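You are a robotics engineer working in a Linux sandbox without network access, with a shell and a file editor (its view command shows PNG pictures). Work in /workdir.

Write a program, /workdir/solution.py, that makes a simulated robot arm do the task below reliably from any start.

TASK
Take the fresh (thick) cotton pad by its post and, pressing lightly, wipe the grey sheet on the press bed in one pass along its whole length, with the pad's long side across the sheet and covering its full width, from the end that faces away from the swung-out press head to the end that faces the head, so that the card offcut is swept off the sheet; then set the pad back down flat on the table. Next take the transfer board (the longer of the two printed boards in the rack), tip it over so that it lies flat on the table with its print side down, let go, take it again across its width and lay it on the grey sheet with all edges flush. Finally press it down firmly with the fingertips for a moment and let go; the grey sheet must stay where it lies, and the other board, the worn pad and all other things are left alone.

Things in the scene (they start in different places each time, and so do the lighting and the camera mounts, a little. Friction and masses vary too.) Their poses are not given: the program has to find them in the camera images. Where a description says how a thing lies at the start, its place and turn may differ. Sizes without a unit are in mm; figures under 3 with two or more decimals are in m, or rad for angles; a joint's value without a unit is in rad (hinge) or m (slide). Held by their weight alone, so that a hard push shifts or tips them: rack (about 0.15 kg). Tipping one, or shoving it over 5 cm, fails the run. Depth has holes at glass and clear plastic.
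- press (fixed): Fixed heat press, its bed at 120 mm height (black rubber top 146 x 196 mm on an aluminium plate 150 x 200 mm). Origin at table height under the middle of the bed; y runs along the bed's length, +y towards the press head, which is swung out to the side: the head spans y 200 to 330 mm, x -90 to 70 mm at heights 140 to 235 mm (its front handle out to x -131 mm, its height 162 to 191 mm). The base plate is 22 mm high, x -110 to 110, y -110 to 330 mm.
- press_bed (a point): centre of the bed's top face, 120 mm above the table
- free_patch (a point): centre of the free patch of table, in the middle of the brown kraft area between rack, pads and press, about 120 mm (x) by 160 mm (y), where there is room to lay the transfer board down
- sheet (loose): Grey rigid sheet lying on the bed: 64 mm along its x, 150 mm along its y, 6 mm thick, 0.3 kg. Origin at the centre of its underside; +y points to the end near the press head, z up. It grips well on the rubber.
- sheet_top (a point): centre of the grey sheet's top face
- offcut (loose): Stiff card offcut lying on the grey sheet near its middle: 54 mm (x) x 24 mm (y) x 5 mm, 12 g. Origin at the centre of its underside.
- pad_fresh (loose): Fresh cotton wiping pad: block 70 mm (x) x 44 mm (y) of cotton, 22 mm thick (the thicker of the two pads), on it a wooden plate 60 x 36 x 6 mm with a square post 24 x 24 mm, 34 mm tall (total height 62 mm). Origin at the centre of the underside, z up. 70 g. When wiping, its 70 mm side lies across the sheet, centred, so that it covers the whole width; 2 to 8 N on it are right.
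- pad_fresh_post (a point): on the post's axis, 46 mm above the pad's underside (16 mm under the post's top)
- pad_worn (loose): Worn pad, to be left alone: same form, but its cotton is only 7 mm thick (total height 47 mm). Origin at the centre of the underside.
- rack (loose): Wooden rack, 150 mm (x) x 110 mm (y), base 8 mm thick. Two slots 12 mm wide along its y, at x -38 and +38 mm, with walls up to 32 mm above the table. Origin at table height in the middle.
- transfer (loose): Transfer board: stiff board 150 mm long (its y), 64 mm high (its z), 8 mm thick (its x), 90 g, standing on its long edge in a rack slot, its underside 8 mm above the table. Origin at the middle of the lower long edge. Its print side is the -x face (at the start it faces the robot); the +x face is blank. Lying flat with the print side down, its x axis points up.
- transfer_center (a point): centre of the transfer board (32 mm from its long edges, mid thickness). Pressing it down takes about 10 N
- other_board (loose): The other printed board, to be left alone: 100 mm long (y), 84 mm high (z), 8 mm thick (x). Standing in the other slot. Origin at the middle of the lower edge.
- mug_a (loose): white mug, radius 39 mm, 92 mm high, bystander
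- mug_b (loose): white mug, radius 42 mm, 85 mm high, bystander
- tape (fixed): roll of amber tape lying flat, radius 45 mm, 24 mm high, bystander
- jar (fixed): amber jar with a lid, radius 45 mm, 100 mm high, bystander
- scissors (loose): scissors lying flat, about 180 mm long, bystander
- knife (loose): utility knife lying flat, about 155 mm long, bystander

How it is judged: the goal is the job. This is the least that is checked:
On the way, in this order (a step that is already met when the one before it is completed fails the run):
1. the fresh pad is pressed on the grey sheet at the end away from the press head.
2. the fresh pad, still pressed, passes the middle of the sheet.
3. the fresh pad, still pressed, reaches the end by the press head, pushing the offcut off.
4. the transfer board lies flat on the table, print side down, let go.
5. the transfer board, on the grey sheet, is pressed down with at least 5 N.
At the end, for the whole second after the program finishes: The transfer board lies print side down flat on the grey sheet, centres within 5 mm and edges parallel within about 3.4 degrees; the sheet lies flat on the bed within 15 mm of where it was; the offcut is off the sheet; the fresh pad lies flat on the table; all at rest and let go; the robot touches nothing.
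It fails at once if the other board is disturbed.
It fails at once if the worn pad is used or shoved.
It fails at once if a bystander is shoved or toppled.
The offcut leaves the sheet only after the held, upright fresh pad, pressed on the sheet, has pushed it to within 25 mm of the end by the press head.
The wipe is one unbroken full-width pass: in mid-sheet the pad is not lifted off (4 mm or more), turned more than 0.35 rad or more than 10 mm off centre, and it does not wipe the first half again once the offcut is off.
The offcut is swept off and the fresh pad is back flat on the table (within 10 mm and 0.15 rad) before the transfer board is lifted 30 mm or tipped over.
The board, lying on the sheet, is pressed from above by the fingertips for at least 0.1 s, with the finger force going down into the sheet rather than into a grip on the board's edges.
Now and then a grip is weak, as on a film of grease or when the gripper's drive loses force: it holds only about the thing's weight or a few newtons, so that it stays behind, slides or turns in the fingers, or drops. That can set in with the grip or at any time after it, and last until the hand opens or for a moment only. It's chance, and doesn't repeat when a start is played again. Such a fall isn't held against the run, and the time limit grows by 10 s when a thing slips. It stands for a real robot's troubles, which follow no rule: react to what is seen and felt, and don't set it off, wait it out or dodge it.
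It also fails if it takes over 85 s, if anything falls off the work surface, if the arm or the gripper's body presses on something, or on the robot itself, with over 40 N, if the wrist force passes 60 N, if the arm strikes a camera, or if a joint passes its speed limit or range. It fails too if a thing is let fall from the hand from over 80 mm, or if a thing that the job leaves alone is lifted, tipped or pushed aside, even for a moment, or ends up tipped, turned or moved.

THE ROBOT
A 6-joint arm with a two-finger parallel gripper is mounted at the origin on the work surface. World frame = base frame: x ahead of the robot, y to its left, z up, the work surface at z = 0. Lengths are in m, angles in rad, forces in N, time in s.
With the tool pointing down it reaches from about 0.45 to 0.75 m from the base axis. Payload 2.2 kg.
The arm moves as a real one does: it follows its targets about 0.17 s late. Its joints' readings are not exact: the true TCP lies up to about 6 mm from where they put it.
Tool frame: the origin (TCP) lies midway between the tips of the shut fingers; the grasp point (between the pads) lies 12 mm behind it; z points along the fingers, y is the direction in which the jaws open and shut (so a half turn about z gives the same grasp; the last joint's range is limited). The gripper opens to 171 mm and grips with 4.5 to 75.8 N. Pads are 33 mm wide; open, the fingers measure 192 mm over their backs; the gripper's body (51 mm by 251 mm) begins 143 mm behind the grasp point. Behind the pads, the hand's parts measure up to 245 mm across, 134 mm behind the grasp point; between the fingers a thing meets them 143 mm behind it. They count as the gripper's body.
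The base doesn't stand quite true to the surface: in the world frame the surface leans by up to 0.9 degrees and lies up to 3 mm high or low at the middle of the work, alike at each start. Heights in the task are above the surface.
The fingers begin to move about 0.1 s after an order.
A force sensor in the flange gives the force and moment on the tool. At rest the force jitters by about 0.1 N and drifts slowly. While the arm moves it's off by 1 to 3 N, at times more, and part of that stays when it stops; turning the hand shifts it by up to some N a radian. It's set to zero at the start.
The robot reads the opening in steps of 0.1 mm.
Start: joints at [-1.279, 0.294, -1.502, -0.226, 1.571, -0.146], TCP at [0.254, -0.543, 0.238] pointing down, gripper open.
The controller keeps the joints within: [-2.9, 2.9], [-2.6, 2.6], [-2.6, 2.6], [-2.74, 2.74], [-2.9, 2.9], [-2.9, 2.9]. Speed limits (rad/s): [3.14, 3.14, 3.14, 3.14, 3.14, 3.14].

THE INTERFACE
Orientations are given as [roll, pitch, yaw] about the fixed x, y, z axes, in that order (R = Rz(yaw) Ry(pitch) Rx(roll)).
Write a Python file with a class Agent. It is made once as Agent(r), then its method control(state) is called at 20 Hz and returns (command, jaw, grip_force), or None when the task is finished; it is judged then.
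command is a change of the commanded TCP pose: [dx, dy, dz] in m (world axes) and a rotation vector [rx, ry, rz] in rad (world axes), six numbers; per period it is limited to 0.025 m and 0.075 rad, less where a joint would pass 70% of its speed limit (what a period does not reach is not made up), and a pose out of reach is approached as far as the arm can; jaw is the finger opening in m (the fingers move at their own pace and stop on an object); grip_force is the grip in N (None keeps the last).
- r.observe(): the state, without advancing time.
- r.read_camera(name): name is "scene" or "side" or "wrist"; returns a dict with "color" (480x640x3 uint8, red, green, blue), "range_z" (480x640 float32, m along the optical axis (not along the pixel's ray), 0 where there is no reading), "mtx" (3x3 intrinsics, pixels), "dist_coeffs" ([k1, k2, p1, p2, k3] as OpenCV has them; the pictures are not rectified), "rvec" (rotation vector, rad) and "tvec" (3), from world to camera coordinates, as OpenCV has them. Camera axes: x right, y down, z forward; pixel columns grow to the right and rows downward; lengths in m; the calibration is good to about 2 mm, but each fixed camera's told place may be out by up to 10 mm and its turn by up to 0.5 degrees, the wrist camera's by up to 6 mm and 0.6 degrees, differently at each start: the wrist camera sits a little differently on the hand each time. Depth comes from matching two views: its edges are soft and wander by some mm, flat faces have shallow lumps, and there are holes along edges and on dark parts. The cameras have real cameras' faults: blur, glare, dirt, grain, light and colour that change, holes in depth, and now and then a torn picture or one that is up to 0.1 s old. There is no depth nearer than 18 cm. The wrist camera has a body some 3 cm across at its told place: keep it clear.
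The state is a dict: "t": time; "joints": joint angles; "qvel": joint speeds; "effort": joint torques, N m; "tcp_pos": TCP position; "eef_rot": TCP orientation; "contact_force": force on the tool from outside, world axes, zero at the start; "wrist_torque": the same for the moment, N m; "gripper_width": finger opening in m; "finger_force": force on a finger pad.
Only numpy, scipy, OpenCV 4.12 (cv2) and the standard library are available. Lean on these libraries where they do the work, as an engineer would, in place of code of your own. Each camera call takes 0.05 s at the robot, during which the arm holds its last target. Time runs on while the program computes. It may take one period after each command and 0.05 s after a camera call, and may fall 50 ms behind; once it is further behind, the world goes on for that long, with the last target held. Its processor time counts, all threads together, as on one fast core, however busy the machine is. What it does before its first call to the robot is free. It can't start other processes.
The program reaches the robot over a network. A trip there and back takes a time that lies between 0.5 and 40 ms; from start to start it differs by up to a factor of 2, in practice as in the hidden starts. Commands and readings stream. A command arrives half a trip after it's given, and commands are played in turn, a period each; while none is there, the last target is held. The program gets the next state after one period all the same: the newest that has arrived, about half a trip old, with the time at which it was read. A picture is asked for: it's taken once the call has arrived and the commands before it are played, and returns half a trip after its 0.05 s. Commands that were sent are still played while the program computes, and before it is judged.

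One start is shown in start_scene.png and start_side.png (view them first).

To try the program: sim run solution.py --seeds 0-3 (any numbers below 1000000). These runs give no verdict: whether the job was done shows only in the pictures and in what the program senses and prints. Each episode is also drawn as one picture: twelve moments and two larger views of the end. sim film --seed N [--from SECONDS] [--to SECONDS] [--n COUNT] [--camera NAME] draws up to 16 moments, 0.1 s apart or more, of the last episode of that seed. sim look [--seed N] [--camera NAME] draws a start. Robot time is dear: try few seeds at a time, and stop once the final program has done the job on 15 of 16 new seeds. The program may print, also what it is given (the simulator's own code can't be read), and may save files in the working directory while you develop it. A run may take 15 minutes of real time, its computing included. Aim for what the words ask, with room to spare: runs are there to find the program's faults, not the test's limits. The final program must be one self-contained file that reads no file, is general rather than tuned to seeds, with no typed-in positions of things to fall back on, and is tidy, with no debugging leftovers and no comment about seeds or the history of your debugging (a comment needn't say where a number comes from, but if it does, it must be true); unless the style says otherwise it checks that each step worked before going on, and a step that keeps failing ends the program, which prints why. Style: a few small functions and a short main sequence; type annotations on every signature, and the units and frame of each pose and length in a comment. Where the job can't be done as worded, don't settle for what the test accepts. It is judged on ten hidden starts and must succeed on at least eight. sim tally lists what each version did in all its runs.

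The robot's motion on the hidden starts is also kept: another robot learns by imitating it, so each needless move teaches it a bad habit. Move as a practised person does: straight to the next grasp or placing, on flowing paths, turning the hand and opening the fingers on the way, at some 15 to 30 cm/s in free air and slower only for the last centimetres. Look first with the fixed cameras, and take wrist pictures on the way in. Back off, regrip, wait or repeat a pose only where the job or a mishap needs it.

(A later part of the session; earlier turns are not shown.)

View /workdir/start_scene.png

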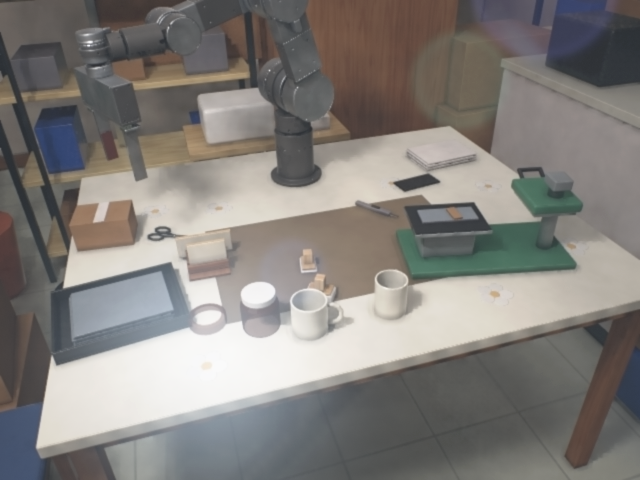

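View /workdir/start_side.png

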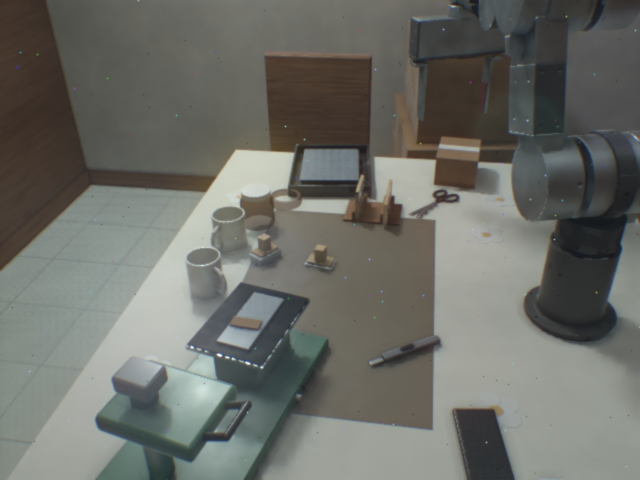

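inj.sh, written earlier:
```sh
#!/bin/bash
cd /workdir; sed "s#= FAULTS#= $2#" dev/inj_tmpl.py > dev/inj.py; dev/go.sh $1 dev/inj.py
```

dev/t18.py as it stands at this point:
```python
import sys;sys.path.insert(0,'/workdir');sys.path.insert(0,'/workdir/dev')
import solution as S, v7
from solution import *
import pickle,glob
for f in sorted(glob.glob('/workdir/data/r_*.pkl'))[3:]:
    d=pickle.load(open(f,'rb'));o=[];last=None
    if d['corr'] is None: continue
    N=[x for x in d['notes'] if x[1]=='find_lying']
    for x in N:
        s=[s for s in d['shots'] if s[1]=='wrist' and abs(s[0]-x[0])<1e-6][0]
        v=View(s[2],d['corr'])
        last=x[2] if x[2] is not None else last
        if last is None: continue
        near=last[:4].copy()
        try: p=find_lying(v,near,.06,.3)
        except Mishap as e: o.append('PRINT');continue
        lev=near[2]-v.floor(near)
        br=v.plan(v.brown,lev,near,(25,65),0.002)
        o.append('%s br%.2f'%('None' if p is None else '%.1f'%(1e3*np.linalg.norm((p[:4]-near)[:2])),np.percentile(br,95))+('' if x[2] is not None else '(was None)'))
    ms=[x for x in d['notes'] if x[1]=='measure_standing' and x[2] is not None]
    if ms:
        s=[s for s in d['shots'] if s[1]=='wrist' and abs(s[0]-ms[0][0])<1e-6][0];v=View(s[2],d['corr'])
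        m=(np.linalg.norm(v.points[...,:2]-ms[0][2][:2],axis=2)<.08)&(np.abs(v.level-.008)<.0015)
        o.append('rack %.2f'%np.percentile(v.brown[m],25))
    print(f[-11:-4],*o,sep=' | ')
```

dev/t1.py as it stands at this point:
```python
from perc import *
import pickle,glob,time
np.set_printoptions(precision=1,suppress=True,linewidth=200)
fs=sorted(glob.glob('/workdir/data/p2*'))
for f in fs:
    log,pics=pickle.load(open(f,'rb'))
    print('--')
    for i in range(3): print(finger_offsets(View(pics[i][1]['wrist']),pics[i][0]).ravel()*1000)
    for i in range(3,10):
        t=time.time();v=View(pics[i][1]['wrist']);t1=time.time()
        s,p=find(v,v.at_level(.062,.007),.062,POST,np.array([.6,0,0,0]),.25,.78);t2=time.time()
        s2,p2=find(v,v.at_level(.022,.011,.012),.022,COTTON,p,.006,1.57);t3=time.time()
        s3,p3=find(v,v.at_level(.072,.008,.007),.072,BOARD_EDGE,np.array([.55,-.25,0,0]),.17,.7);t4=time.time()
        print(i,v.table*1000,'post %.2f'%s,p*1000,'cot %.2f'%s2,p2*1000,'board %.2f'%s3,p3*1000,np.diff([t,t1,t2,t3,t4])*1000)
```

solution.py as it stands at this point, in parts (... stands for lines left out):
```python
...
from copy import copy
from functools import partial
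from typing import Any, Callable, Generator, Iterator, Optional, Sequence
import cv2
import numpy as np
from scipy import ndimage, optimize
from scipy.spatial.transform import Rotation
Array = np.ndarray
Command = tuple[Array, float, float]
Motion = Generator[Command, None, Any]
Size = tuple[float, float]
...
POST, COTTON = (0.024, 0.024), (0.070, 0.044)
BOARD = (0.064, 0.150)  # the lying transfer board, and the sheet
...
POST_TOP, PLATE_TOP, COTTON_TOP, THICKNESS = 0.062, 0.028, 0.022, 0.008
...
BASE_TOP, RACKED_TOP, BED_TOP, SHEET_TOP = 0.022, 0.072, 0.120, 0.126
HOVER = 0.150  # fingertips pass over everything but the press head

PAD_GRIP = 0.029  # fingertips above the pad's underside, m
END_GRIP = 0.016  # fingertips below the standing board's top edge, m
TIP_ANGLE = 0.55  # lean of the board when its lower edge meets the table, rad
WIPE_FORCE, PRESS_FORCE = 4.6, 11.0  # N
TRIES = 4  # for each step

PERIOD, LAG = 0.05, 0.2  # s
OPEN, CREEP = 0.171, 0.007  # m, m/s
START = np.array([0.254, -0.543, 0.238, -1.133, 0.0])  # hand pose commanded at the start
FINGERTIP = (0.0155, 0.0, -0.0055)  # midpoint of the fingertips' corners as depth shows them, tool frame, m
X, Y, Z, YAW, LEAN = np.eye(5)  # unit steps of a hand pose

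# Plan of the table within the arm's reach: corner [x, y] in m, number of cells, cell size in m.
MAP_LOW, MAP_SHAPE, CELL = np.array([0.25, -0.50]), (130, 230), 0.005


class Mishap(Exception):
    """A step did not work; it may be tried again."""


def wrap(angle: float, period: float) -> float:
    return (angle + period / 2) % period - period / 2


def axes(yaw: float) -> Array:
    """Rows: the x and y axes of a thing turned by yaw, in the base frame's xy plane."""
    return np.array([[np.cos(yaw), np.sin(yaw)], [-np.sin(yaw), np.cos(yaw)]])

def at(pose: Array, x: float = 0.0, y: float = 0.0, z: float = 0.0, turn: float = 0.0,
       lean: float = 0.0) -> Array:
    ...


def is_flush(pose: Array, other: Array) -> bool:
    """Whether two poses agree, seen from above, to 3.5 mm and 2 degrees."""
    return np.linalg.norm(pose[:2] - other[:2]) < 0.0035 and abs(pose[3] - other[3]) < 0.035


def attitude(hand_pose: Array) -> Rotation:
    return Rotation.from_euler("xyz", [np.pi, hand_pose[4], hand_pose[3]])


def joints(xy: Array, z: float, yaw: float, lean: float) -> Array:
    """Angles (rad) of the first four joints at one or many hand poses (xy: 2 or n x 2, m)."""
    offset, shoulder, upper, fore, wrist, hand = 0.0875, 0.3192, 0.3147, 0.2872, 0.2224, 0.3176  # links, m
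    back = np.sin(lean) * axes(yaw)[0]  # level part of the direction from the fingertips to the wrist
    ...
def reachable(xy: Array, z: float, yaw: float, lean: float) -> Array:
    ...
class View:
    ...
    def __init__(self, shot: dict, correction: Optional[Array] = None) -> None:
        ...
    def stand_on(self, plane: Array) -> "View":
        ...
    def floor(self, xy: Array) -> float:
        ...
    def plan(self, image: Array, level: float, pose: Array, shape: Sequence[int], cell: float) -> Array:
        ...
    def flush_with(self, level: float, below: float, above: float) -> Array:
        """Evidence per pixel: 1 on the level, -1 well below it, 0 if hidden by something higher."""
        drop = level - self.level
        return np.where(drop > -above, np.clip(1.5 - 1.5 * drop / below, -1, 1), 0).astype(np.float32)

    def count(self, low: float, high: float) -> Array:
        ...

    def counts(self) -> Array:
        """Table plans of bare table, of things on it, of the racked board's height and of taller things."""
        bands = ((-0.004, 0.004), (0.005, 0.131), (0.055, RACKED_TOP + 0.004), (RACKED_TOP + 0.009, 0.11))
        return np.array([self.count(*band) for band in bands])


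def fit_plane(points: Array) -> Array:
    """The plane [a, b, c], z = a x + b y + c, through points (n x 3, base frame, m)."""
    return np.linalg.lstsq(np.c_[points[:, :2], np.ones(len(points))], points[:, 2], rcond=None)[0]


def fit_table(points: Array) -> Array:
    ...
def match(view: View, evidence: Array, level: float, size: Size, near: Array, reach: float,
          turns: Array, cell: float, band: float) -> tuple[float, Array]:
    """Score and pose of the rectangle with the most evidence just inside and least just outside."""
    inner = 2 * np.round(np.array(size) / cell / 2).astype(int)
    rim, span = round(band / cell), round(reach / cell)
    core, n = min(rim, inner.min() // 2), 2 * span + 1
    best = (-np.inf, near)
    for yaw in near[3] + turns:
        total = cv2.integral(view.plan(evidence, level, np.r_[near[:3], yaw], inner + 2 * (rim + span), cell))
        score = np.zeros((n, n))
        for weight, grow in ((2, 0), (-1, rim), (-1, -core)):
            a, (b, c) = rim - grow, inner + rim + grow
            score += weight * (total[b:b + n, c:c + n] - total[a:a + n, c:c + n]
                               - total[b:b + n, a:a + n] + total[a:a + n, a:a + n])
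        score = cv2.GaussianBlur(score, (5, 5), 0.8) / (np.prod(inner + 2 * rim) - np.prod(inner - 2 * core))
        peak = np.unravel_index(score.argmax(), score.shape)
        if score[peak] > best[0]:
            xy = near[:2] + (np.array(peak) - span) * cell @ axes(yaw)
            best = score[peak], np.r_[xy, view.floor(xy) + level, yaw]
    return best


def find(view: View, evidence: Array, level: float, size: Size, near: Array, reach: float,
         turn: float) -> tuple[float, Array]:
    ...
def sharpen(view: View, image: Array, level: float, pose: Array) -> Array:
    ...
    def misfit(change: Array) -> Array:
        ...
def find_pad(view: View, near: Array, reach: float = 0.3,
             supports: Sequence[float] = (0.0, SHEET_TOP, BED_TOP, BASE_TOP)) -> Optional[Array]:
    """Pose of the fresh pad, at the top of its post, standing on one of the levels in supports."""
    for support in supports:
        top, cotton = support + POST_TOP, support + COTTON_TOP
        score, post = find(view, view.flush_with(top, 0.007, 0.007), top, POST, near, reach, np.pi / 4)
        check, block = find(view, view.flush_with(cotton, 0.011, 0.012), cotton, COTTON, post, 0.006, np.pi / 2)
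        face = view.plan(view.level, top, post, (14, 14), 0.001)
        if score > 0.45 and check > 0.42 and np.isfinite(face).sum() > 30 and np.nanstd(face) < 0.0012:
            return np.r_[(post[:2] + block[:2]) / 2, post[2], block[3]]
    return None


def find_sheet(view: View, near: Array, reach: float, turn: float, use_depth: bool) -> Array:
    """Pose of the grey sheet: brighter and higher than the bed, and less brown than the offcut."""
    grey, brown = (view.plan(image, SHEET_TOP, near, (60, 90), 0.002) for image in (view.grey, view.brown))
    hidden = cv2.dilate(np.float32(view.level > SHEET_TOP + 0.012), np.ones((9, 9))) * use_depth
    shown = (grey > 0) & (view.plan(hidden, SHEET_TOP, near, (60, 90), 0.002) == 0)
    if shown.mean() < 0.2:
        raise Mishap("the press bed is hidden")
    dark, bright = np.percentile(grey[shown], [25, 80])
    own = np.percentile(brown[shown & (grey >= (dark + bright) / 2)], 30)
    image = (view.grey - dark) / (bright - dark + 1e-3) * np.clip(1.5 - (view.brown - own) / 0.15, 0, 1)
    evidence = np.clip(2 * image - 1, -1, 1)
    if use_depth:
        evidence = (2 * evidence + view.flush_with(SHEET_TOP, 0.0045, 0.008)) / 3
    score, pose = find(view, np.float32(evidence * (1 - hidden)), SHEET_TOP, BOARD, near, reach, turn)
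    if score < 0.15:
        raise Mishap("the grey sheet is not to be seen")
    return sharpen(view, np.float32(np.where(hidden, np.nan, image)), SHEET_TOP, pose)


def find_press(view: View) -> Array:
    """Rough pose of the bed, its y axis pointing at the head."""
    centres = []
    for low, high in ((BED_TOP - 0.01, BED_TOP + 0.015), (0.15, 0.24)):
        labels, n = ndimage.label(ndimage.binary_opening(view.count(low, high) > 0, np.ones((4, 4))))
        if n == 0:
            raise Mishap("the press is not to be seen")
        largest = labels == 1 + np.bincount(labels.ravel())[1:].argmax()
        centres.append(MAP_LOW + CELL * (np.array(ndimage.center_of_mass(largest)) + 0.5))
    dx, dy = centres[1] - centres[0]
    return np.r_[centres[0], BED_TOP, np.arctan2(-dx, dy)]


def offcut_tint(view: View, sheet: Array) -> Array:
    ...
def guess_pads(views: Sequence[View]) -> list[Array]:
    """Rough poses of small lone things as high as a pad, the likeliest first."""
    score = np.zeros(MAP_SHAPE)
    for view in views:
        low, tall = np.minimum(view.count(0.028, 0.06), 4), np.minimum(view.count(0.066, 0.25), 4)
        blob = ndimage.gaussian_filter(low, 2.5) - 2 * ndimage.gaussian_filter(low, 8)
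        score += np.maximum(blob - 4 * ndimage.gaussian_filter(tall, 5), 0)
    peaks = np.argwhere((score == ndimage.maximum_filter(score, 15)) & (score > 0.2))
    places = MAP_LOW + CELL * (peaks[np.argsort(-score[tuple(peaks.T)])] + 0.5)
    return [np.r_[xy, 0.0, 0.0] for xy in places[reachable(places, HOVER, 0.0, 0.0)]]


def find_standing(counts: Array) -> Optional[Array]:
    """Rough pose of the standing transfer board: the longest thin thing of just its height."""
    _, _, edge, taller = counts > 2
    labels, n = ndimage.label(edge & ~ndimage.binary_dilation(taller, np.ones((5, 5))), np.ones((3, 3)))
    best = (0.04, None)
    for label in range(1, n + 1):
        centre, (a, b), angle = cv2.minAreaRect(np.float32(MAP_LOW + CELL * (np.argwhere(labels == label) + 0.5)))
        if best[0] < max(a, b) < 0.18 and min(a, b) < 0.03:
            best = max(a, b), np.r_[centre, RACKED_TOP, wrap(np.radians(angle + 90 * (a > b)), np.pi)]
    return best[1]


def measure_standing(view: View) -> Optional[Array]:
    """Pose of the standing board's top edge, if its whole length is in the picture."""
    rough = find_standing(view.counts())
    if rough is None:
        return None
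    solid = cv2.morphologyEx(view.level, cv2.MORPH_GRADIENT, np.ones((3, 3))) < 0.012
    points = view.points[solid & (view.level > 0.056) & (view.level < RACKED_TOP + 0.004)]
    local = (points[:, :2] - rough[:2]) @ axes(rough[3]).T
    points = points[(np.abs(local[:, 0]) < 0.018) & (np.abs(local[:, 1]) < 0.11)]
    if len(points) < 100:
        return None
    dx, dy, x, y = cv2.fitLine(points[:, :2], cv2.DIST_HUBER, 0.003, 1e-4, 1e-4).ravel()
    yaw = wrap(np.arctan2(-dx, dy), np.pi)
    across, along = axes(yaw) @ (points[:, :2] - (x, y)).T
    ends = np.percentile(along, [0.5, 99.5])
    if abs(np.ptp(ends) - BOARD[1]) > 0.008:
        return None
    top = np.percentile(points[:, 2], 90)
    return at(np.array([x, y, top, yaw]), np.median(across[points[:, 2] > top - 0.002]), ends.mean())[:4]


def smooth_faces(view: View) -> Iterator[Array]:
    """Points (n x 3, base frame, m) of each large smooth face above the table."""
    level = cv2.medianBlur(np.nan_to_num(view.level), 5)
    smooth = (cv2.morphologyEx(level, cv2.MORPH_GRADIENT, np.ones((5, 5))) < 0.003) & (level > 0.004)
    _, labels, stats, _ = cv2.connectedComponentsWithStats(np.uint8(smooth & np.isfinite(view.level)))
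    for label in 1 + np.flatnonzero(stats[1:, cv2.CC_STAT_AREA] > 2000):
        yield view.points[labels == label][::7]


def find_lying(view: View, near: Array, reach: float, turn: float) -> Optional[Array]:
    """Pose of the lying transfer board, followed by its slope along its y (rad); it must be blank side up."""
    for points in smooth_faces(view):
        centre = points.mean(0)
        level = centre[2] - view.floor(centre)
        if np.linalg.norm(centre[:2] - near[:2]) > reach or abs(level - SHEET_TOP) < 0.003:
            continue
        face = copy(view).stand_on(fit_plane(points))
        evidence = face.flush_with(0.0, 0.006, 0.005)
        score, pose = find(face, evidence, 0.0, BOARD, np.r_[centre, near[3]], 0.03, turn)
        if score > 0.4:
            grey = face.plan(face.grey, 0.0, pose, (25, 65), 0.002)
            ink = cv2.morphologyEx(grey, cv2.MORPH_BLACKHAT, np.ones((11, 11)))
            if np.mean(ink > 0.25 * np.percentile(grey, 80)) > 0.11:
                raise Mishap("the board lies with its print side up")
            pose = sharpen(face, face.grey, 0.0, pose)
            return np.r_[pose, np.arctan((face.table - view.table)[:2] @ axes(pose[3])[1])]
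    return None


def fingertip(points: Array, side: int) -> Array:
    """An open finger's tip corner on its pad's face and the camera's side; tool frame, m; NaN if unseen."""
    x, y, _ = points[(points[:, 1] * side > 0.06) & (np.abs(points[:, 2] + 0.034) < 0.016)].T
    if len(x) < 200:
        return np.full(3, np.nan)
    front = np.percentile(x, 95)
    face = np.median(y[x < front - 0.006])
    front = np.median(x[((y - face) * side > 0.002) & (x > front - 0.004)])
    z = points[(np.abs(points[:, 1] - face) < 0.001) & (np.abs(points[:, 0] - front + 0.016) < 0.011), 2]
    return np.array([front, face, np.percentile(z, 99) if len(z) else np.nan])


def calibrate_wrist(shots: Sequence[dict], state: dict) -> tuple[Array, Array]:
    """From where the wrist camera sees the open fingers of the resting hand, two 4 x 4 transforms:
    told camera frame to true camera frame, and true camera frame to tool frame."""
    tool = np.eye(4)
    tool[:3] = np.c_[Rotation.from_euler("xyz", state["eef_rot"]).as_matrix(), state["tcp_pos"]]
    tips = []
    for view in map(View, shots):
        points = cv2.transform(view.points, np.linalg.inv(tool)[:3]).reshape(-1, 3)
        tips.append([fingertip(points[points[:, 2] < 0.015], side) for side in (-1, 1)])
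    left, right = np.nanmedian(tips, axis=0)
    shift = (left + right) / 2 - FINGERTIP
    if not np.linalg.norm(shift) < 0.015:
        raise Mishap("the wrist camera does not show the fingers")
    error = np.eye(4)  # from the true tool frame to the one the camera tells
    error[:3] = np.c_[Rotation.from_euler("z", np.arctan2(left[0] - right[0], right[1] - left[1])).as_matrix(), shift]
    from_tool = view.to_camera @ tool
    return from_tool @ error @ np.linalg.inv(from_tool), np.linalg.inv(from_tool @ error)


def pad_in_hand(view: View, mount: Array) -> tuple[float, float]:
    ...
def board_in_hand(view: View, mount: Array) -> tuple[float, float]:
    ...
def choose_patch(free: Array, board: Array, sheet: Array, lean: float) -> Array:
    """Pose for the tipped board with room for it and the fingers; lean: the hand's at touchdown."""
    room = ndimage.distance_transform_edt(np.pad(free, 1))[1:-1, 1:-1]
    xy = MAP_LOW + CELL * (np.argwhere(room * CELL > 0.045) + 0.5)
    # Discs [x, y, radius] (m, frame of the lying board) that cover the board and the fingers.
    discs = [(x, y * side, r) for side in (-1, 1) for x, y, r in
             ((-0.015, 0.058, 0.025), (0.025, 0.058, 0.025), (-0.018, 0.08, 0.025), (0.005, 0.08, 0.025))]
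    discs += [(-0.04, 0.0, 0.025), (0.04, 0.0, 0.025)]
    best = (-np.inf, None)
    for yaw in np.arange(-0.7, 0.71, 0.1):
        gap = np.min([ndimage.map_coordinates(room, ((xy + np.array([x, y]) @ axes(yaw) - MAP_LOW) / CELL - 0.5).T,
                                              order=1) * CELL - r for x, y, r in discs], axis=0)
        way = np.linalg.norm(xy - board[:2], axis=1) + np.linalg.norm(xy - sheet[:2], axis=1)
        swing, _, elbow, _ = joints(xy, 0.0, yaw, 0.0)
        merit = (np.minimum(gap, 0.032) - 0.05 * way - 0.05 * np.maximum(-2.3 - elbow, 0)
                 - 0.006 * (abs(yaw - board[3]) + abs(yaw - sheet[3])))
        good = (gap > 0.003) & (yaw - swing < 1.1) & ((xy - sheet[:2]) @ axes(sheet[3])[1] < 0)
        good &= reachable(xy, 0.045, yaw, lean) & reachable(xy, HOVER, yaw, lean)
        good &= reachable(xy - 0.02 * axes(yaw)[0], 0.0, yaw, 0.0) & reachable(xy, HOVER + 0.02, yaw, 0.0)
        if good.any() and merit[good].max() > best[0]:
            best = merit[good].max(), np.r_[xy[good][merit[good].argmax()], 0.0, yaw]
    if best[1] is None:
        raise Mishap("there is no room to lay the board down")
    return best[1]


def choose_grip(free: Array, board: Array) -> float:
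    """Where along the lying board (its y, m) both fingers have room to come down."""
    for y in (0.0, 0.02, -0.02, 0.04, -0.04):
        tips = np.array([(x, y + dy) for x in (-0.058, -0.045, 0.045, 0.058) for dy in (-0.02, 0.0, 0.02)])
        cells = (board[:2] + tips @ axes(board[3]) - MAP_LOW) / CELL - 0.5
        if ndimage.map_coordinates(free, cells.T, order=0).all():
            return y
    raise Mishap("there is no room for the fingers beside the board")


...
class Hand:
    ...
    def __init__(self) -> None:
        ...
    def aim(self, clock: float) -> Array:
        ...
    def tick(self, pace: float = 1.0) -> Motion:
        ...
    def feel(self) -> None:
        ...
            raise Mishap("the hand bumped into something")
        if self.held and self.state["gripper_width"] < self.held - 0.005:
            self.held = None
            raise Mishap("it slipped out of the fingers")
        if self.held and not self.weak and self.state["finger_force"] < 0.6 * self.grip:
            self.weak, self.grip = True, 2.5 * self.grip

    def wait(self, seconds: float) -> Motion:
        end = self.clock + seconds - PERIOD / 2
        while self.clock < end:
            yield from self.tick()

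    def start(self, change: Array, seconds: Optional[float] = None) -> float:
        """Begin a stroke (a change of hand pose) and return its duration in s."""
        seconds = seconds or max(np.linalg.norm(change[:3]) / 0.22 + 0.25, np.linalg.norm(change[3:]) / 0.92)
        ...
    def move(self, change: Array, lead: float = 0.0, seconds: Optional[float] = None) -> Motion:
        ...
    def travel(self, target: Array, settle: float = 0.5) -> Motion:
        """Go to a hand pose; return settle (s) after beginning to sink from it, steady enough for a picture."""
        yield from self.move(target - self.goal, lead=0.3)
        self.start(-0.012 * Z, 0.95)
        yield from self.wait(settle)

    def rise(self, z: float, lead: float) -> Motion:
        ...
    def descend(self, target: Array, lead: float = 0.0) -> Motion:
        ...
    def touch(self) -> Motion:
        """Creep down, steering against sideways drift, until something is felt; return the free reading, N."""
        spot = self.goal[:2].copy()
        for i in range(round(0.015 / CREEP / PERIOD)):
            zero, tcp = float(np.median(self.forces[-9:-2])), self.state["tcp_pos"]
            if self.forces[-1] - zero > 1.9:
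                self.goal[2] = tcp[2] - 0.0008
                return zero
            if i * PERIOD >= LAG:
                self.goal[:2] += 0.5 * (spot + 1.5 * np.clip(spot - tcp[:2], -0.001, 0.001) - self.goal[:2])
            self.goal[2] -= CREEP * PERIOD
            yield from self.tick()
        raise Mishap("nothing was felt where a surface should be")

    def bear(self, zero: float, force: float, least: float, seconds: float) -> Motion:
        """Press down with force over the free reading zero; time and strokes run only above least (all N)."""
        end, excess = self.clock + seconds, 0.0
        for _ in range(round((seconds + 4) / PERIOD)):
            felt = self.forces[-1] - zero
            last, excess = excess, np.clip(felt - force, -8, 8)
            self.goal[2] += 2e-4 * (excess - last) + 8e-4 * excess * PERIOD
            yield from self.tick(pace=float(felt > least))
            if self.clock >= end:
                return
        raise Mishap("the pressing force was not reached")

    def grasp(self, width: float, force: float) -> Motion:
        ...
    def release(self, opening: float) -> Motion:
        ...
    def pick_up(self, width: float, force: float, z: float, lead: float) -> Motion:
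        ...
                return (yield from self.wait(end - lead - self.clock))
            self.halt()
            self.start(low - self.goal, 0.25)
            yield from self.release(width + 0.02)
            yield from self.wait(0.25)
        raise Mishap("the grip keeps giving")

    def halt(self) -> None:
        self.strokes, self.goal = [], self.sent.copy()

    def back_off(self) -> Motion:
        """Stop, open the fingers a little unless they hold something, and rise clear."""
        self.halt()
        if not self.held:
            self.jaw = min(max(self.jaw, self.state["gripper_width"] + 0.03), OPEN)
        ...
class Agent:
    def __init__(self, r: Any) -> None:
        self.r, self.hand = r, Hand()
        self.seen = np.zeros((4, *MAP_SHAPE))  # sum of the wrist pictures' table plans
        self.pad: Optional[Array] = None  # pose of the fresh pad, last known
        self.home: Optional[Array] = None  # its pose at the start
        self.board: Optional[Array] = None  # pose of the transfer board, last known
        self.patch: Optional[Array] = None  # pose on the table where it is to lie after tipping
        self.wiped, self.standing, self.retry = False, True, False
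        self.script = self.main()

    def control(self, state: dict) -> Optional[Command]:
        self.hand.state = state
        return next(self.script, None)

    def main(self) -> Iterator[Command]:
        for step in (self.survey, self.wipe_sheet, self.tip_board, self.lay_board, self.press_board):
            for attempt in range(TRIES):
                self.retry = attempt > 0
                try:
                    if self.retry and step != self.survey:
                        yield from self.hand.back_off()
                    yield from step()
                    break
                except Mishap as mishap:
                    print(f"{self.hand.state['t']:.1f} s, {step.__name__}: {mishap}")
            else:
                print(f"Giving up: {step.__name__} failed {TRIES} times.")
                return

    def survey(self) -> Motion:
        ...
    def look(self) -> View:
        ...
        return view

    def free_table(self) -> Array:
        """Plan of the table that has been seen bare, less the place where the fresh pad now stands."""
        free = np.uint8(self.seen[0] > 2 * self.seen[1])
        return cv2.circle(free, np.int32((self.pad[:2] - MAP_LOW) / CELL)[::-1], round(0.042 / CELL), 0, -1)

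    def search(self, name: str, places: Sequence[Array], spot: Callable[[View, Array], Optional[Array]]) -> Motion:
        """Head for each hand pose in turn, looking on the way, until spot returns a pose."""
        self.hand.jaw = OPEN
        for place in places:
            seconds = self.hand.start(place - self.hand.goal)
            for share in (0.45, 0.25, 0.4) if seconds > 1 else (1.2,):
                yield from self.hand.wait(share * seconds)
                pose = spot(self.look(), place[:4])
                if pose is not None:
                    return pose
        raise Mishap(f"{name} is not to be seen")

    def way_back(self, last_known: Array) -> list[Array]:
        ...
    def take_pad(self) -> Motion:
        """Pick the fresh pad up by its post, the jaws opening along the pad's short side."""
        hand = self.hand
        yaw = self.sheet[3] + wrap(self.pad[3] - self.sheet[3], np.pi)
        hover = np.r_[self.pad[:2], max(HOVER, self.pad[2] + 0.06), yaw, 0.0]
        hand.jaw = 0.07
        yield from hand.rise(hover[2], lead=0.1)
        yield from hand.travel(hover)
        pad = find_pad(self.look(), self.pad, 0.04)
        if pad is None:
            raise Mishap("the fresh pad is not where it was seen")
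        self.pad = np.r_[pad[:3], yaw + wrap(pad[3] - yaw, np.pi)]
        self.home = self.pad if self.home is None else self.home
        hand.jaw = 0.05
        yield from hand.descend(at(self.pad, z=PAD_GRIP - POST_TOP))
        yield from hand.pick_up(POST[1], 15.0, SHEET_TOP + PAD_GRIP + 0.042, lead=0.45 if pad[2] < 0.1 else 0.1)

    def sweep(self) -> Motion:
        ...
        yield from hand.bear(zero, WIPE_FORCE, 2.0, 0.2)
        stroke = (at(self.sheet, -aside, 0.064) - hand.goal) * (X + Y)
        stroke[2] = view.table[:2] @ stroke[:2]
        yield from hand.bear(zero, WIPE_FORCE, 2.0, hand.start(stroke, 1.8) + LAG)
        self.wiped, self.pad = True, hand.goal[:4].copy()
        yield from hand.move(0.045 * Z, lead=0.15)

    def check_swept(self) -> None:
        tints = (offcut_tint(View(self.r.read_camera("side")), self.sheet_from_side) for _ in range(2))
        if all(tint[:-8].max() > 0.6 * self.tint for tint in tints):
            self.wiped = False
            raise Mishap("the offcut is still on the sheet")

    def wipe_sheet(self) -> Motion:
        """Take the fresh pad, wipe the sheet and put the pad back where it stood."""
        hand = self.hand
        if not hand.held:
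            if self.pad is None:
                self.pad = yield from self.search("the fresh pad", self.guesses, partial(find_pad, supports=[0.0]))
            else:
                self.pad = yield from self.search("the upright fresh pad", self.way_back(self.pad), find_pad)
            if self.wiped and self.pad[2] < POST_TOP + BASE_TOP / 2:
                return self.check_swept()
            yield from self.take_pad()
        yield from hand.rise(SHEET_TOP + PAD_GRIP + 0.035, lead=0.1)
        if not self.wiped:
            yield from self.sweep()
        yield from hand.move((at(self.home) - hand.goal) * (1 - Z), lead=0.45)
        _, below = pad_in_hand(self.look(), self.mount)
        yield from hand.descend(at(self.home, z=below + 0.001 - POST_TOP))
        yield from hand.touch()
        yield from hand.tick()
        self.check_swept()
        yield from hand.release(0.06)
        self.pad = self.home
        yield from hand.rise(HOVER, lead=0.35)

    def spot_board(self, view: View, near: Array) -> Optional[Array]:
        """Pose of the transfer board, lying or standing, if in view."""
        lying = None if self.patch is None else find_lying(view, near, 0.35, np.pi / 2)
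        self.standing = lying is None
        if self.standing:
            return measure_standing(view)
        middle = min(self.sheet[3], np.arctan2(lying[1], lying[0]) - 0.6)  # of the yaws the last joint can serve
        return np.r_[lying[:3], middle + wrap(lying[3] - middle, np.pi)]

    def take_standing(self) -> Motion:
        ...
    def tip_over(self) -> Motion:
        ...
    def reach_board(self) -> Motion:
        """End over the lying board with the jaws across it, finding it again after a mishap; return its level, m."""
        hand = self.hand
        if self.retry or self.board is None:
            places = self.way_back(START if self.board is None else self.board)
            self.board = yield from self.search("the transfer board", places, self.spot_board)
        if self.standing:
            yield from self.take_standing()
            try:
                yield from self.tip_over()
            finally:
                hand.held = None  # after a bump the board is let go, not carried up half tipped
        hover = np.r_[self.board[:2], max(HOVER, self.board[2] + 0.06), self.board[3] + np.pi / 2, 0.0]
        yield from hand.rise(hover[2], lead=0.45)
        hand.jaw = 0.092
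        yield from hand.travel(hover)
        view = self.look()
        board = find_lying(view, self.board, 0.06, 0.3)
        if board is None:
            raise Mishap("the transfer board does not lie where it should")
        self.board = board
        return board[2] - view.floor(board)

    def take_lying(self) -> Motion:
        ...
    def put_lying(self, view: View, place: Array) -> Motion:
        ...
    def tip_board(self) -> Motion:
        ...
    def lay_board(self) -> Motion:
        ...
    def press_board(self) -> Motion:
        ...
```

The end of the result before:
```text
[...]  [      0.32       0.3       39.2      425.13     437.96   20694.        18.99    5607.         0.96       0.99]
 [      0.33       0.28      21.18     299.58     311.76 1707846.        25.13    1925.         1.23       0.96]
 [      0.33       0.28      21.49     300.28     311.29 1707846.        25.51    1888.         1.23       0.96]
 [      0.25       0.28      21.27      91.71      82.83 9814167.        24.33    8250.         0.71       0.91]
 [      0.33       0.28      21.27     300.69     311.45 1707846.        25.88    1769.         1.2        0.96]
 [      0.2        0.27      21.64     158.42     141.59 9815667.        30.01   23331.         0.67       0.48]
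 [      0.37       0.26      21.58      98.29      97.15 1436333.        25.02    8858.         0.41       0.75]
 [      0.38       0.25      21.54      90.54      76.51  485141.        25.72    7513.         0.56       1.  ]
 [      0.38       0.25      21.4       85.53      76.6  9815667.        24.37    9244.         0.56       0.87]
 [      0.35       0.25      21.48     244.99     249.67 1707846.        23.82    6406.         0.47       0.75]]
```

```bash
cd /workdir && python3 - <<'E'
s=open('solution.py').read()
i,j=s.index('def smooth_faces'),s.index('def fingertip')
s=s[:i]+'''def smooth_faces(view: View) -> Iterator[Array]:
    """Pixel mask of each large smooth face above the table; holes in the depth do not split a face."""
    known, level = np.isfinite(view.level), np.nan_to_num(view.level)
    filled = cv2.morphologyEx(level, cv2.MORPH_CLOSE, np.ones((31, 31)))
    level = cv2.medianBlur(np.where(known, level, filled), 5)
    smooth = (cv2.morphologyEx(level, cv2.MORPH_GRADIENT, np.ones((5, 5))) < 0.003) & (level > 0.004)
    labels = cv2.connectedComponents(np.uint8(smooth))[1] * known
    for label in 1 + np.flatnonzero(np.bincount(labels.ravel())[1:] > 2000):
        yield labels == label


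def find_lying(view: View, near: Array, reach: float, turn: float) -> Optional[Array]:
    """Pose of the board lying blank side up, followed by its slope along its y (rad)."""
    best, found = 0.33, None
    for mask in smooth_faces(view):
        points = view.points[mask][::7]
        centre = points.mean(0)
        is_sheet = abs(centre[2] - view.floor(centre) - SHEET_TOP) < 0.003
        if np.linalg.norm(centre[:2] - near[:2]) < reach and not is_sheet:
            face = copy(view).stand_on(fit_plane(points))
            bright = np.clip(10 * view.grey / np.median(view.grey[mask]) - 8, -1, 1)
            evidence = (face.flush_with(0.0, 0.006, 0.005) + bright) / 2
            score, pose = find(face, evidence, 0.0, BOARD, np.r_[centre, near[3]], 0.03, turn)
            if score > best:
                best, found = score, (face, pose)
    if found is None:
        return None
    face, pose = found
    grey = face.plan(face.grey, 0.0, pose, (25, 65), 0.002)
    ink = cv2.morphologyEx(grey, cv2.MORPH_BLACKHAT, np.ones((11, 11)))
    if np.mean(ink > 0.25 * np.percentile(grey, 80)) > 0.11:
        raise Mishap("the board lies with its print side up")
    pose = sharpen(face, face.grey, 0.0, pose)
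    return np.r_[pose, np.arctan((face.table - view.table)[:2] @ axes(pose[3])[1])]


'''+s[j:]
open('solution.py','w').write(s)
t=open('dev/t18.py').read()
t=t.replace("try: p=find_lying(v,near,.06,.3)","t0=time.process_time()\n        try: p=find_lying(v,near,.06,.3);tt.append(time.process_time()-t0)").replace("import pickle,glob","import pickle,glob,time\ntt=[]")
t=t[:t.index("    ms=[x")]+"    print(f[-11:-4],*o,sep=' | ')\nprint(np.median(tt),max(tt))\n"
t=t.replace("'%s br%.2f'%(","'%s%.0s'%(")
open('dev/t18.py','w').write(t)
E
python3 dev/t18.py
```

```text
9813143 | 0.5 | 0.8
9814167 | 0.8 | 0.3
9815667 | 0.3 | 1.1
9817634 | 0.1 | 1.4
9846105 | 0.9 | 0.3
9847487 | 0.5 | 0.3
9850836 | 0.3 | 1.1
9852092 | 0.5 | 0.2
0013124 | 0.0 | 0.0
0015237 | 0.1 | 0.1
0016461 | 0.1 | 0.1
0020694 | 0.1 | 0.2
0045413 | 0.1 | 0.2
0046686 | 0.1 | 0.1
0052985 | 0.0 | 0.1
0057592 | 0.1 | 0.2
0446409 | 0.0 | 0.1
0447339 | 0.0 | 0.1
0448843 | 0.1 | 0.1
0449438 | 0.0 | 0.1
0479146 | 0.0 | 0.1
0480540 | 0.0 | 0.1
0483146 | 0.1 | 0.3
0485141 | 0.0 | 0.1
1005162
1005644
1006935
1154494 | 0.0 | None(was None) | 0.0 | 0.1 | 0.1
1157541 | 0.1 | None(was None) | 0.0 | 0.0 | 0.0 | 0.0 | 0.0
1158757 | 0.1 | None(was None) | None(was None) | None(was None) | None(was None) | None(was None) | None(was None) | None(was None) | None(was None) | None(was None) | None(was None) | None(was None) | None(was None) | None(was None) | None(was None) | None(was None)
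1182166
1191011
1193112
1435469 | 0.0 | 0.0
1436333 | 0.0 | 0.0
1438520 | 0.0 | 0.0
1438981 | 0.0 | 0.0
1648245 | 0.0 | 0.0
1648851 | 0.0 | 0.0
1703894 | 0.0 | 0.1 | 0.0 | 0.0 | 0.0 | 0.0
1707846 | 0.0 | 2.2(was None) | 2.3(was None) | 2.4(was None) | 1.7(was None) | 1.2(was None) | 1.4(was None) | 1.5(was None) | 1.6(was None) | 0.0 | 1.0(was None)
1712830 | 0.0 | 0.0 | 0.0 | 0.0 | 0.0
1759029 | 0.0 | None(was None) | PRINT | PRINT | PRINT | PRINT | PRINT
1760681 | 0.0 | None(was None) | 0.0 | 0.0 | None(was None) | 0.1 | 0.0 | 0.0
0.028464914999999813 0.04844308999999991
```

```bash
cd /workdir && cat > dev/t21.py <<'E'
import sys;sys.path.insert(0,'/workdir');sys.path.insert(0,'/workdir/dev')
import solution as S
from solution import *
import pickle,glob
np.set_printoptions(precision=2,suppress=True,linewidth=200)
sc=[];_f=S.find
def f2(*a,**k):
    o=_f(*a,**k);sc.append(o);return o
S.find=f2
_p=np.ptp;ln=[]
def p2(x): ln.append(_p(x));return ln[-1]
np.ptp=p2
P,PF,SH,LN,TI,SS=[],[],[],[],[],[]
for f in sorted(glob.glob('/workdir/data/r_*.pkl'))[3:]:
    d=pickle.load(open(f,'rb'))
    if d['corr'] is None: continue
    N=lambda k:[x for x in d['notes'] if x[1]==k and x[2] is not None]
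    shot=lambda t:[s for s in d['shots'] if s[1]=='wrist' and abs(s[0]-t)<1e-6][0]
    pads=N('find_pad');home=pads[1][2]
    for s in d['shots']:
        if s[1]=='wrist' and s[0]<=pads[1][0] and ('search' in s[4] or 'take_pad' in s[4]):
            v=View(s[2],d['corr']);sc.clear();r=find_pad(v,home,.04 if 'take_pad' in s[4] else .3,[0.0])
            face=v.plan(v.level,POST_TOP,sc[0][1],(14,14),.001)
            row=(sc[0][0],sc[1][0],np.isfinite(face).sum(),np.nanstd(face)*1e3,r is not None,'take_pad' in s[4])
            (P if np.linalg.norm(sc[0][1][:2]-home[:2])<.015 else PF).append(row)
    sh=N('find_sheet')
    for x in sh[1:]:
        v=View(shot(x[0])[2],d['corr']);sc.clear();find_sheet(v,x[2],.035,.1,True);SH.append(sc[0][0])
    side=[View(s[2]) for s in d['shots'] if s[1]=='side']
    sc.clear();p=find_sheet(side[0],find_press(side[0]),.04,.45,False);SS.append(sc[0][0])
    if len(side)>2:
        t0=offcut_tint(side[0],p)[15:-15].max();TI.append((t0,offcut_tint(side[1],p)[:-8].max()/t0))
    for x in N('measure_standing')[:1]:
        measure_standing(View(shot(x[0])[2],d['corr']));LN.append(ln[-1]*1e3)
P,PF,TI=np.array(P),np.array(PF),np.array(TI)
H=P[P[:,5]==1];print('hover pad min',H.min(0),'med',np.median(H,0),'max',H.max(0));print(np.sort(H[:,0])[:5],np.sort(H[:,1])[:5],np.sort(H[:,3])[-5:])
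print('search',P[P[:,5]==0][:,4].mean(),'false',PF[np.argsort(-PF[:,0])][:6])
print('sheet',np.sort(SH)[:5],np.median(SH),'side',np.sort(SS)[:5]);print('len',np.sort(LN).round(1));print('tint',np.sort(TI[:,0])[:4],np.sort(TI[:,1])[-6:])
E
python3 dev/t21.py 2>&1 | grep -v -i warn
```

```text
hover pad min [ 0.6   0.56 85.    0.4   1.    1.  ] med [  0.66   0.62 193.     0.5    1.     1.  ] max [  0.7    0.7  196.     0.59   1.     1.  ]
[0.6  0.63 0.63 0.63 0.63] [0.56 0.56 0.58 0.59 0.59] [0.54 0.54 0.56 0.56 0.59]
search 1.0 false [[  0.47   0.15 145.     2.46   0.     0.  ]
 [  0.46   0.19 171.     3.17   0.     0.  ]
 [  0.45   0.21 164.     2.54   0.     0.  ]
 [  0.45   0.17 158.     2.45   0.     0.  ]
 [  0.45   0.17 158.     2.45   0.     0.  ]
 [  0.44   0.15 156.     1.87   0.     0.  ]]
sheet [0.25 0.26 0.29 0.29 0.3 ] 0.35856438719358386 side [0.47 0.47 0.52 0.52 0.53]
len [144.5 144.7 144.8 144.9 144.9 145.  145.3 145.3 145.3 145.4 145.4 145.4 145.5 145.5 145.5 145.5 145.6 145.6 145.6 145.7 145.7 145.7 145.8 145.9 145.9 145.9 146.  146.1 146.1 146.2 146.2 146.3 146.3
 146.4 146.6 146.6 146.7 146.9 147.  147.4 147.5]
tint [0.22 0.22 0.25 0.25] [0.1  0.1  0.12 0.13 0.21 0.21]
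```

```bash
cd /workdir && python3 - <<'E'
s=open('solution.py').read()
def rep(a,b):
    global s
    assert s.count(a)==1,(s.count(a),a)
    s=s.replace(a,b)
rep('''    if abs(np.ptp(ends) - BOARD[1]) > 0.008:
''','''    if abs(np.ptp(ends) + 0.004 - BOARD[1]) > 0.006:  # about 4 mm are lost to the soft edges
''')
rep('''FINGERTIP = (0.0155, 0.0, -0.0055)  # midpoint of the fingertips' corners as depth shows them, tool frame, m
''','''FINGERTIP = (0.0155, 0.0, -0.0055)  # midway between the fingertips' corners in depth, tool frame, m
''')
rep('''OPEN, CREEP = 0.171, 0.007  # m, m/s
''','''OPEN, CREEP = 0.171, 0.007  # widest opening, m; speed when feeling for a surface, m/s
''')
rep('''PERIOD, LAG = 0.05, 0.2  # s
''','''PERIOD, LAG = 0.05, 0.2  # control period and the arm's delay, s
''')
rep('''def wrap(angle: float, period: float) -> float:
''','''def wrap(angle: float, period: float) -> float:
    """The angle brought within half a period of zero, rad."""
''')
rep('''def attitude(hand_pose: Array) -> Rotation:
''','''def attitude(hand_pose: Array) -> Rotation:
    """The rotation from the tool frame to the base frame."""
''')
rep('''    """Score and pose of the rectangle with the most evidence just inside and least just outside."""
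''','''    """Score and pose of the rectangle with the most evidence in a band just inside its edges and the
    least in a band just outside. level, size, reach, cell and band in m; turns from near in rad."""
''')
rep('''        total = cv2.integral(view.plan(evidence, level, np.r_[near[:3], yaw], inner + 2 * (rim + span), cell))
''','''        plan = view.plan(evidence, level, np.r_[near[:3], yaw], inner + 2 * (rim + span), cell)
        total = cv2.integral(plan)
''')
rep('''    """Pose of the fresh pad, at the top of its post, standing on one of the levels in supports."""
''','''    """Pose of the fresh pad's post top, within reach (m) of near and on one of the levels in supports."""
''')
rep('''        check, block = find(view, view.flush_with(cotton, 0.011, 0.012), cotton, COTTON, post, 0.006, np.pi / 2)
''','''        evidence = view.flush_with(cotton, 0.011, 0.012)
        check, block = find(view, evidence, cotton, COTTON, post, 0.006, np.pi / 2)
''')
rep('''    """Pose of the grey sheet: brighter and higher than the bed, and less brown than the offcut."""
''','''    """Pose of the grey sheet within reach (m) and turn (rad) of near. It is brighter and higher than
    the bed, and less brown than the offcut."""
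''')
rep('''    """Pose of the board lying blank side up, followed by its slope along its y (rad)."""
''','''    """Pose of the board lying blank side up within reach (m) and turn (rad) of near, followed by its
    slope along its y (rad)."""
''')
rep('''        centre, (a, b), angle = cv2.minAreaRect(np.float32(MAP_LOW + CELL * (np.argwhere(labels == label) + 0.5)))
''','''        centre, (a, b), angle = cv2.minAreaRect(np.float32(places(labels == label)))
''')
rep('''    xy = MAP_LOW + CELL * (np.argwhere(room * CELL > 0.045) + 0.5)
''','''    xy = places(room * CELL > 0.045)
''')
rep('''    peaks = np.argwhere((score == ndimage.maximum_filter(score, 15)) & (score > 0.2))
    places = MAP_LOW + CELL * (peaks[np.argsort(-score[tuple(peaks.T)])] + 0.5)
    return [np.r_[xy, 0.0, 0.0] for xy in places[reachable(places, HOVER, 0.0, 0.0)]]
''','''    peaks = (score == ndimage.maximum_filter(score, 15)) & (score > 0.2)
    ranked = places(peaks)[np.argsort(-score[peaks])]
    return [np.r_[xy, 0.0, 0.0] for xy in ranked[reachable(ranked, HOVER, 0.0, 0.0)]]
''')
rep('''        largest = labels == 1 + np.bincount(labels.ravel())[1:].argmax()
        centres.append(MAP_LOW + CELL * (np.array(ndimage.center_of_mass(largest)) + 0.5))
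''','''        centres.append(places(labels == 1 + np.bincount(labels.ravel())[1:].argmax()).mean(0))
''')
rep('''def fit_plane(points''','''def places(mask: Array) -> Array:
    """Centres (n x 2, base frame, m) of the cells that are set in a table plan."""
    return MAP_LOW + CELL * (np.argwhere(mask) + 0.5)


def look_up(plan: Array, xy: Array, order: int) -> Array:
    """Values of a table plan at points (n x 2, base frame, m), interpolated to the given order."""
    return ndimage.map_coordinates(plan, ((xy - MAP_LOW) / CELL - 0.5).T, order=order)


def fit_plane(points''')
rep('''    room = ndimage.distance_transform_edt(np.pad(free, 1))[1:-1, 1:-1]
    xy = places(room * CELL > 0.045)
''','''    room = CELL * ndimage.distance_transform_edt(np.pad(free, 1))[1:-1, 1:-1]  # to the nearest thing, m
    xy = places(room > 0.045)
''')
rep('''        gap = np.min([ndimage.map_coordinates(room, ((xy + np.array([x, y]) @ axes(yaw) - MAP_LOW) / CELL - 0.5).T,
                                              order=1) * CELL - r for x, y, r in discs], axis=0)
''','''        gap = np.min([look_up(room, xy + np.array([x, y]) @ axes(yaw), 1) - r for x, y, r in discs], axis=0)
''')
rep('''        cells = (board[:2] + tips @ axes(board[3]) - MAP_LOW) / CELL - 0.5
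        if ndimage.map_coordinates(free, cells.T, order=0).all():
''','''        if look_up(free, board[:2] + tips @ axes(board[3]), 0).all():
''')
rep('''lean: the hand's at touchdown."""''','''lean: the hand's at touchdown, rad."""''')
rep('''    error[:3] = np.c_[Rotation.from_euler("z", np.arctan2(left[0] - right[0], right[1] - left[1])).as_matrix(), shift]
''','''    twist = np.arctan2(left[0] - right[0], right[1] - left[1])
    error[:3] = np.c_[Rotation.from_euler("z", twist).as_matrix(), shift]
''')
rep('''        """Go to a hand pose; return settle (s) after beginning to sink from it, steady enough for a picture."""
''','''        """Go to a hand pose and sink slowly on from it, for settle (s): steady enough for a picture."""
''')
rep('''        """Creep down, steering against sideways drift, until something is felt; return the free reading, N."""
''','''        """Creep down, steering against drift, until something is felt; return the free reading, N."""
''')
rep('''        """Press down with force over the free reading zero; time and strokes run only above least (all N)."""
''','''        """Press with force over the free reading zero; time and strokes run only above least (all N)."""
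''')
rep('''    def search(self, name: str, places: Sequence[Array], spot: Callable[[View, Array], Optional[Array]]) -> Motion:
''','''    def search(self, name: str, route: Sequence[Array],
               spot: Callable[[View, Array], Optional[Array]]) -> Motion:
''')
rep('''        for place in places:
''','''        for place in route:
''')
rep('''        yield from hand.pick_up(POST[1], 15.0, SHEET_TOP + PAD_GRIP + 0.042, lead=0.45 if pad[2] < 0.1 else 0.1)
''','''        on_press = pad[2] > BED_TOP
        yield from hand.pick_up(POST[1], 15.0, SHEET_TOP + PAD_GRIP + 0.042, lead=0.1 if on_press else 0.45)
''')
rep('''                self.pad = yield from self.search("the fresh pad", self.guesses, partial(find_pad, supports=[0.0]))
''','''                on_table = partial(find_pad, supports=[0.0])
                self.pad = yield from self.search("the fresh pad", self.guesses, on_table)
''')
rep('''        middle = min(self.sheet[3], np.arctan2(lying[1], lying[0]) - 0.6)  # of the yaws the last joint can serve
''','''        middle = min(self.sheet[3], np.arctan2(lying[1], lying[0]) - 0.6)  # of the yaws within reach, rad
''')
rep('''        """End over the lying board with the jaws across it, finding it again after a mishap; return its level, m."""
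''','''        """Find the board, tip it if it stands, and end with the jaws across it; return its level, m."""
''')
rep('''            places = self.way_back(START if self.board is None else self.board)
            self.board = yield from self.search("the transfer board", places, self.spot_board)
''','''            route = self.way_back(START if self.board is None else self.board)
            self.board = yield from self.search("the transfer board", route, self.spot_board)
''')
rep('''    def check_swept(self) -> None:
''','''    def check_swept(self) -> None:
        """Make sure with the side camera that the offcut has left the sheet."""
''')
rep('''    def halt(self) -> None:
''','''    def halt(self) -> None:
        """Drop the strokes that are under way."""
''')
rep('''    def wait(self, seconds: float) -> Motion:
''','''    def wait(self, seconds: float) -> Motion:
        """Play the strokes for a time on their clock."""
''')
rep('''        """Evidence per pixel: 1 on the level, -1 well below it, 0 if hidden by something higher."""
''','''        """Evidence per pixel: 1 on the level, -1 well below it, 0 if hidden by something above (all m)."""
''')
rep('''        self.patch: Optional[Array] = None  # pose on the table where it is to lie after tipping
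''','''        self.patch: Optional[Array] = None  # pose on the table where it is to lie after tipping
        self.free = np.zeros(MAP_SHAPE)  # plan of the bare table when the board leaves the rack
''')
rep('''    def main(self) -> Iterator[Command]:
''','''    def main(self) -> Iterator[Command]:
        """The steps of the job in turn; one that keeps failing ends the program."""
''')
rep('''                    print(f"{self.hand.state['t']:.1f} s, {step.__name__}: {mishap}")
            else:
                print(f"Giving up: {step.__name__} failed {TRIES} times.")
''','''                    reason = str(mishap)
                    print(f"{self.hand.state['t']:.1f} s, {step.__name__}: {reason}")
            else:
                print(f"Giving up after {TRIES} tries of {step.__name__}: {reason}")
''')
open('solution.py','w').write(s)
E
awk 'length>110{print FILENAME":"NR": "length": "$0}' solution.py; python3 - <<'E'
import ast,re
src=open('/workdir/solution.py').read();t=ast.parse(src)
for n in ast.walk(t):
    if isinstance(n,ast.FunctionDef):
        if n.returns is None or any(a.annotation is None and a.arg!='self' for a in n.args.args): print('untyped',n.name)
        if not ast.get_docstring(n): print('nodoc',n.name)
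for w in set(re.findall(r'\b[A-Za-z_]\w+\b',' '.join(ast.unparse(n) if not isinstance(n,(ast.FunctionDef,ast.ClassDef)) else n.name for n in t.body[1:]))):
    if len(re.findall(r'\b'+w+r'\b',src))<2: print('unused',w)
E
sed -i 's/s.until = st\[.t.\] + .22/s.until = st["t"] + .45/' dev/inj_tmpl.py
dev/inj.sh 46-46 "[('wipe_sheet/sweep/move',0.05)]"; cp dev/names dev/namesA;  sed -i 's/+ .45/+ .22/' dev/inj_tmpl.py; dev/inj.sh 37-37 "[('tip_board/reach_board/tip_over',0.6)]"; sim tally | tail -3; python3 dev/sum.py $(cat dev/namesA dev/names)
```

```text
nodoc misfit
nodoc __init__
nodoc __init__
nodoc control
unused typing
unused Agent
unused functools
unused numpy
unused ndarray
unused spatial
seed 46: ran (38.31 s)
   {'wrist_N': 10.58, 'joint_speed': 0.44}
    INJECT ('wipe_sheet/sweep/move', 0.05) 10.41 [0.612 0.287 0.149]
    11.1 s, wipe_sheet: it slipped out of the fingers
    saved r_1799222096503 t=36.9
1 run
seed 37: ran (31.43 s, 0.05 s of it while the program computed)
   {'wrist_N': 11.44, 'joint_speed': 0.54}
    INJECT ('tip_board/reach_board/tip_over', 0.6) 18.56 [ 0.628 -0.259  0.156]
    19.1 s, tip_board: it slipped out of the fingers
    saved r_1799222133637 t=30.0
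1 run
version 18, dev/recorded.py: 1 runs, on seeds 46; peak wrist force 11 N, highest fall 0 mm, largest shift of a thing to be left alone 0 mm
version 19, dev/recorded.py: 1 runs, on seeds 37; peak wrist force 11 N, highest fall 67 mm, largest shift of a thing to be left alone 0 mm
The program as it stands hasn't run.
r_1799222096503 rack rough [-2. -1. -2.] patch [0.63, -0.21, -0.1] landed [-1.  -1.1  1.5] tipF 3.2 maxF 10.4
      wipe 3.5..6.0 press 10.1 dz 0.4 touch [(0.4, 6.2), (0.5, 8.0), (0.6, 3.8), (0.45, 7.5)] s2-s1 [-0.  -0.6  2.5] FLUSH [ 0.2  1.8 -0.7] elbow -2.07 [(10.6, 'wipe_sheet/sweep/move/wait')] looks 4
r_1799222133637 incomplete ValueError('zero-size array to reduction operation maximum which has no identity')
```

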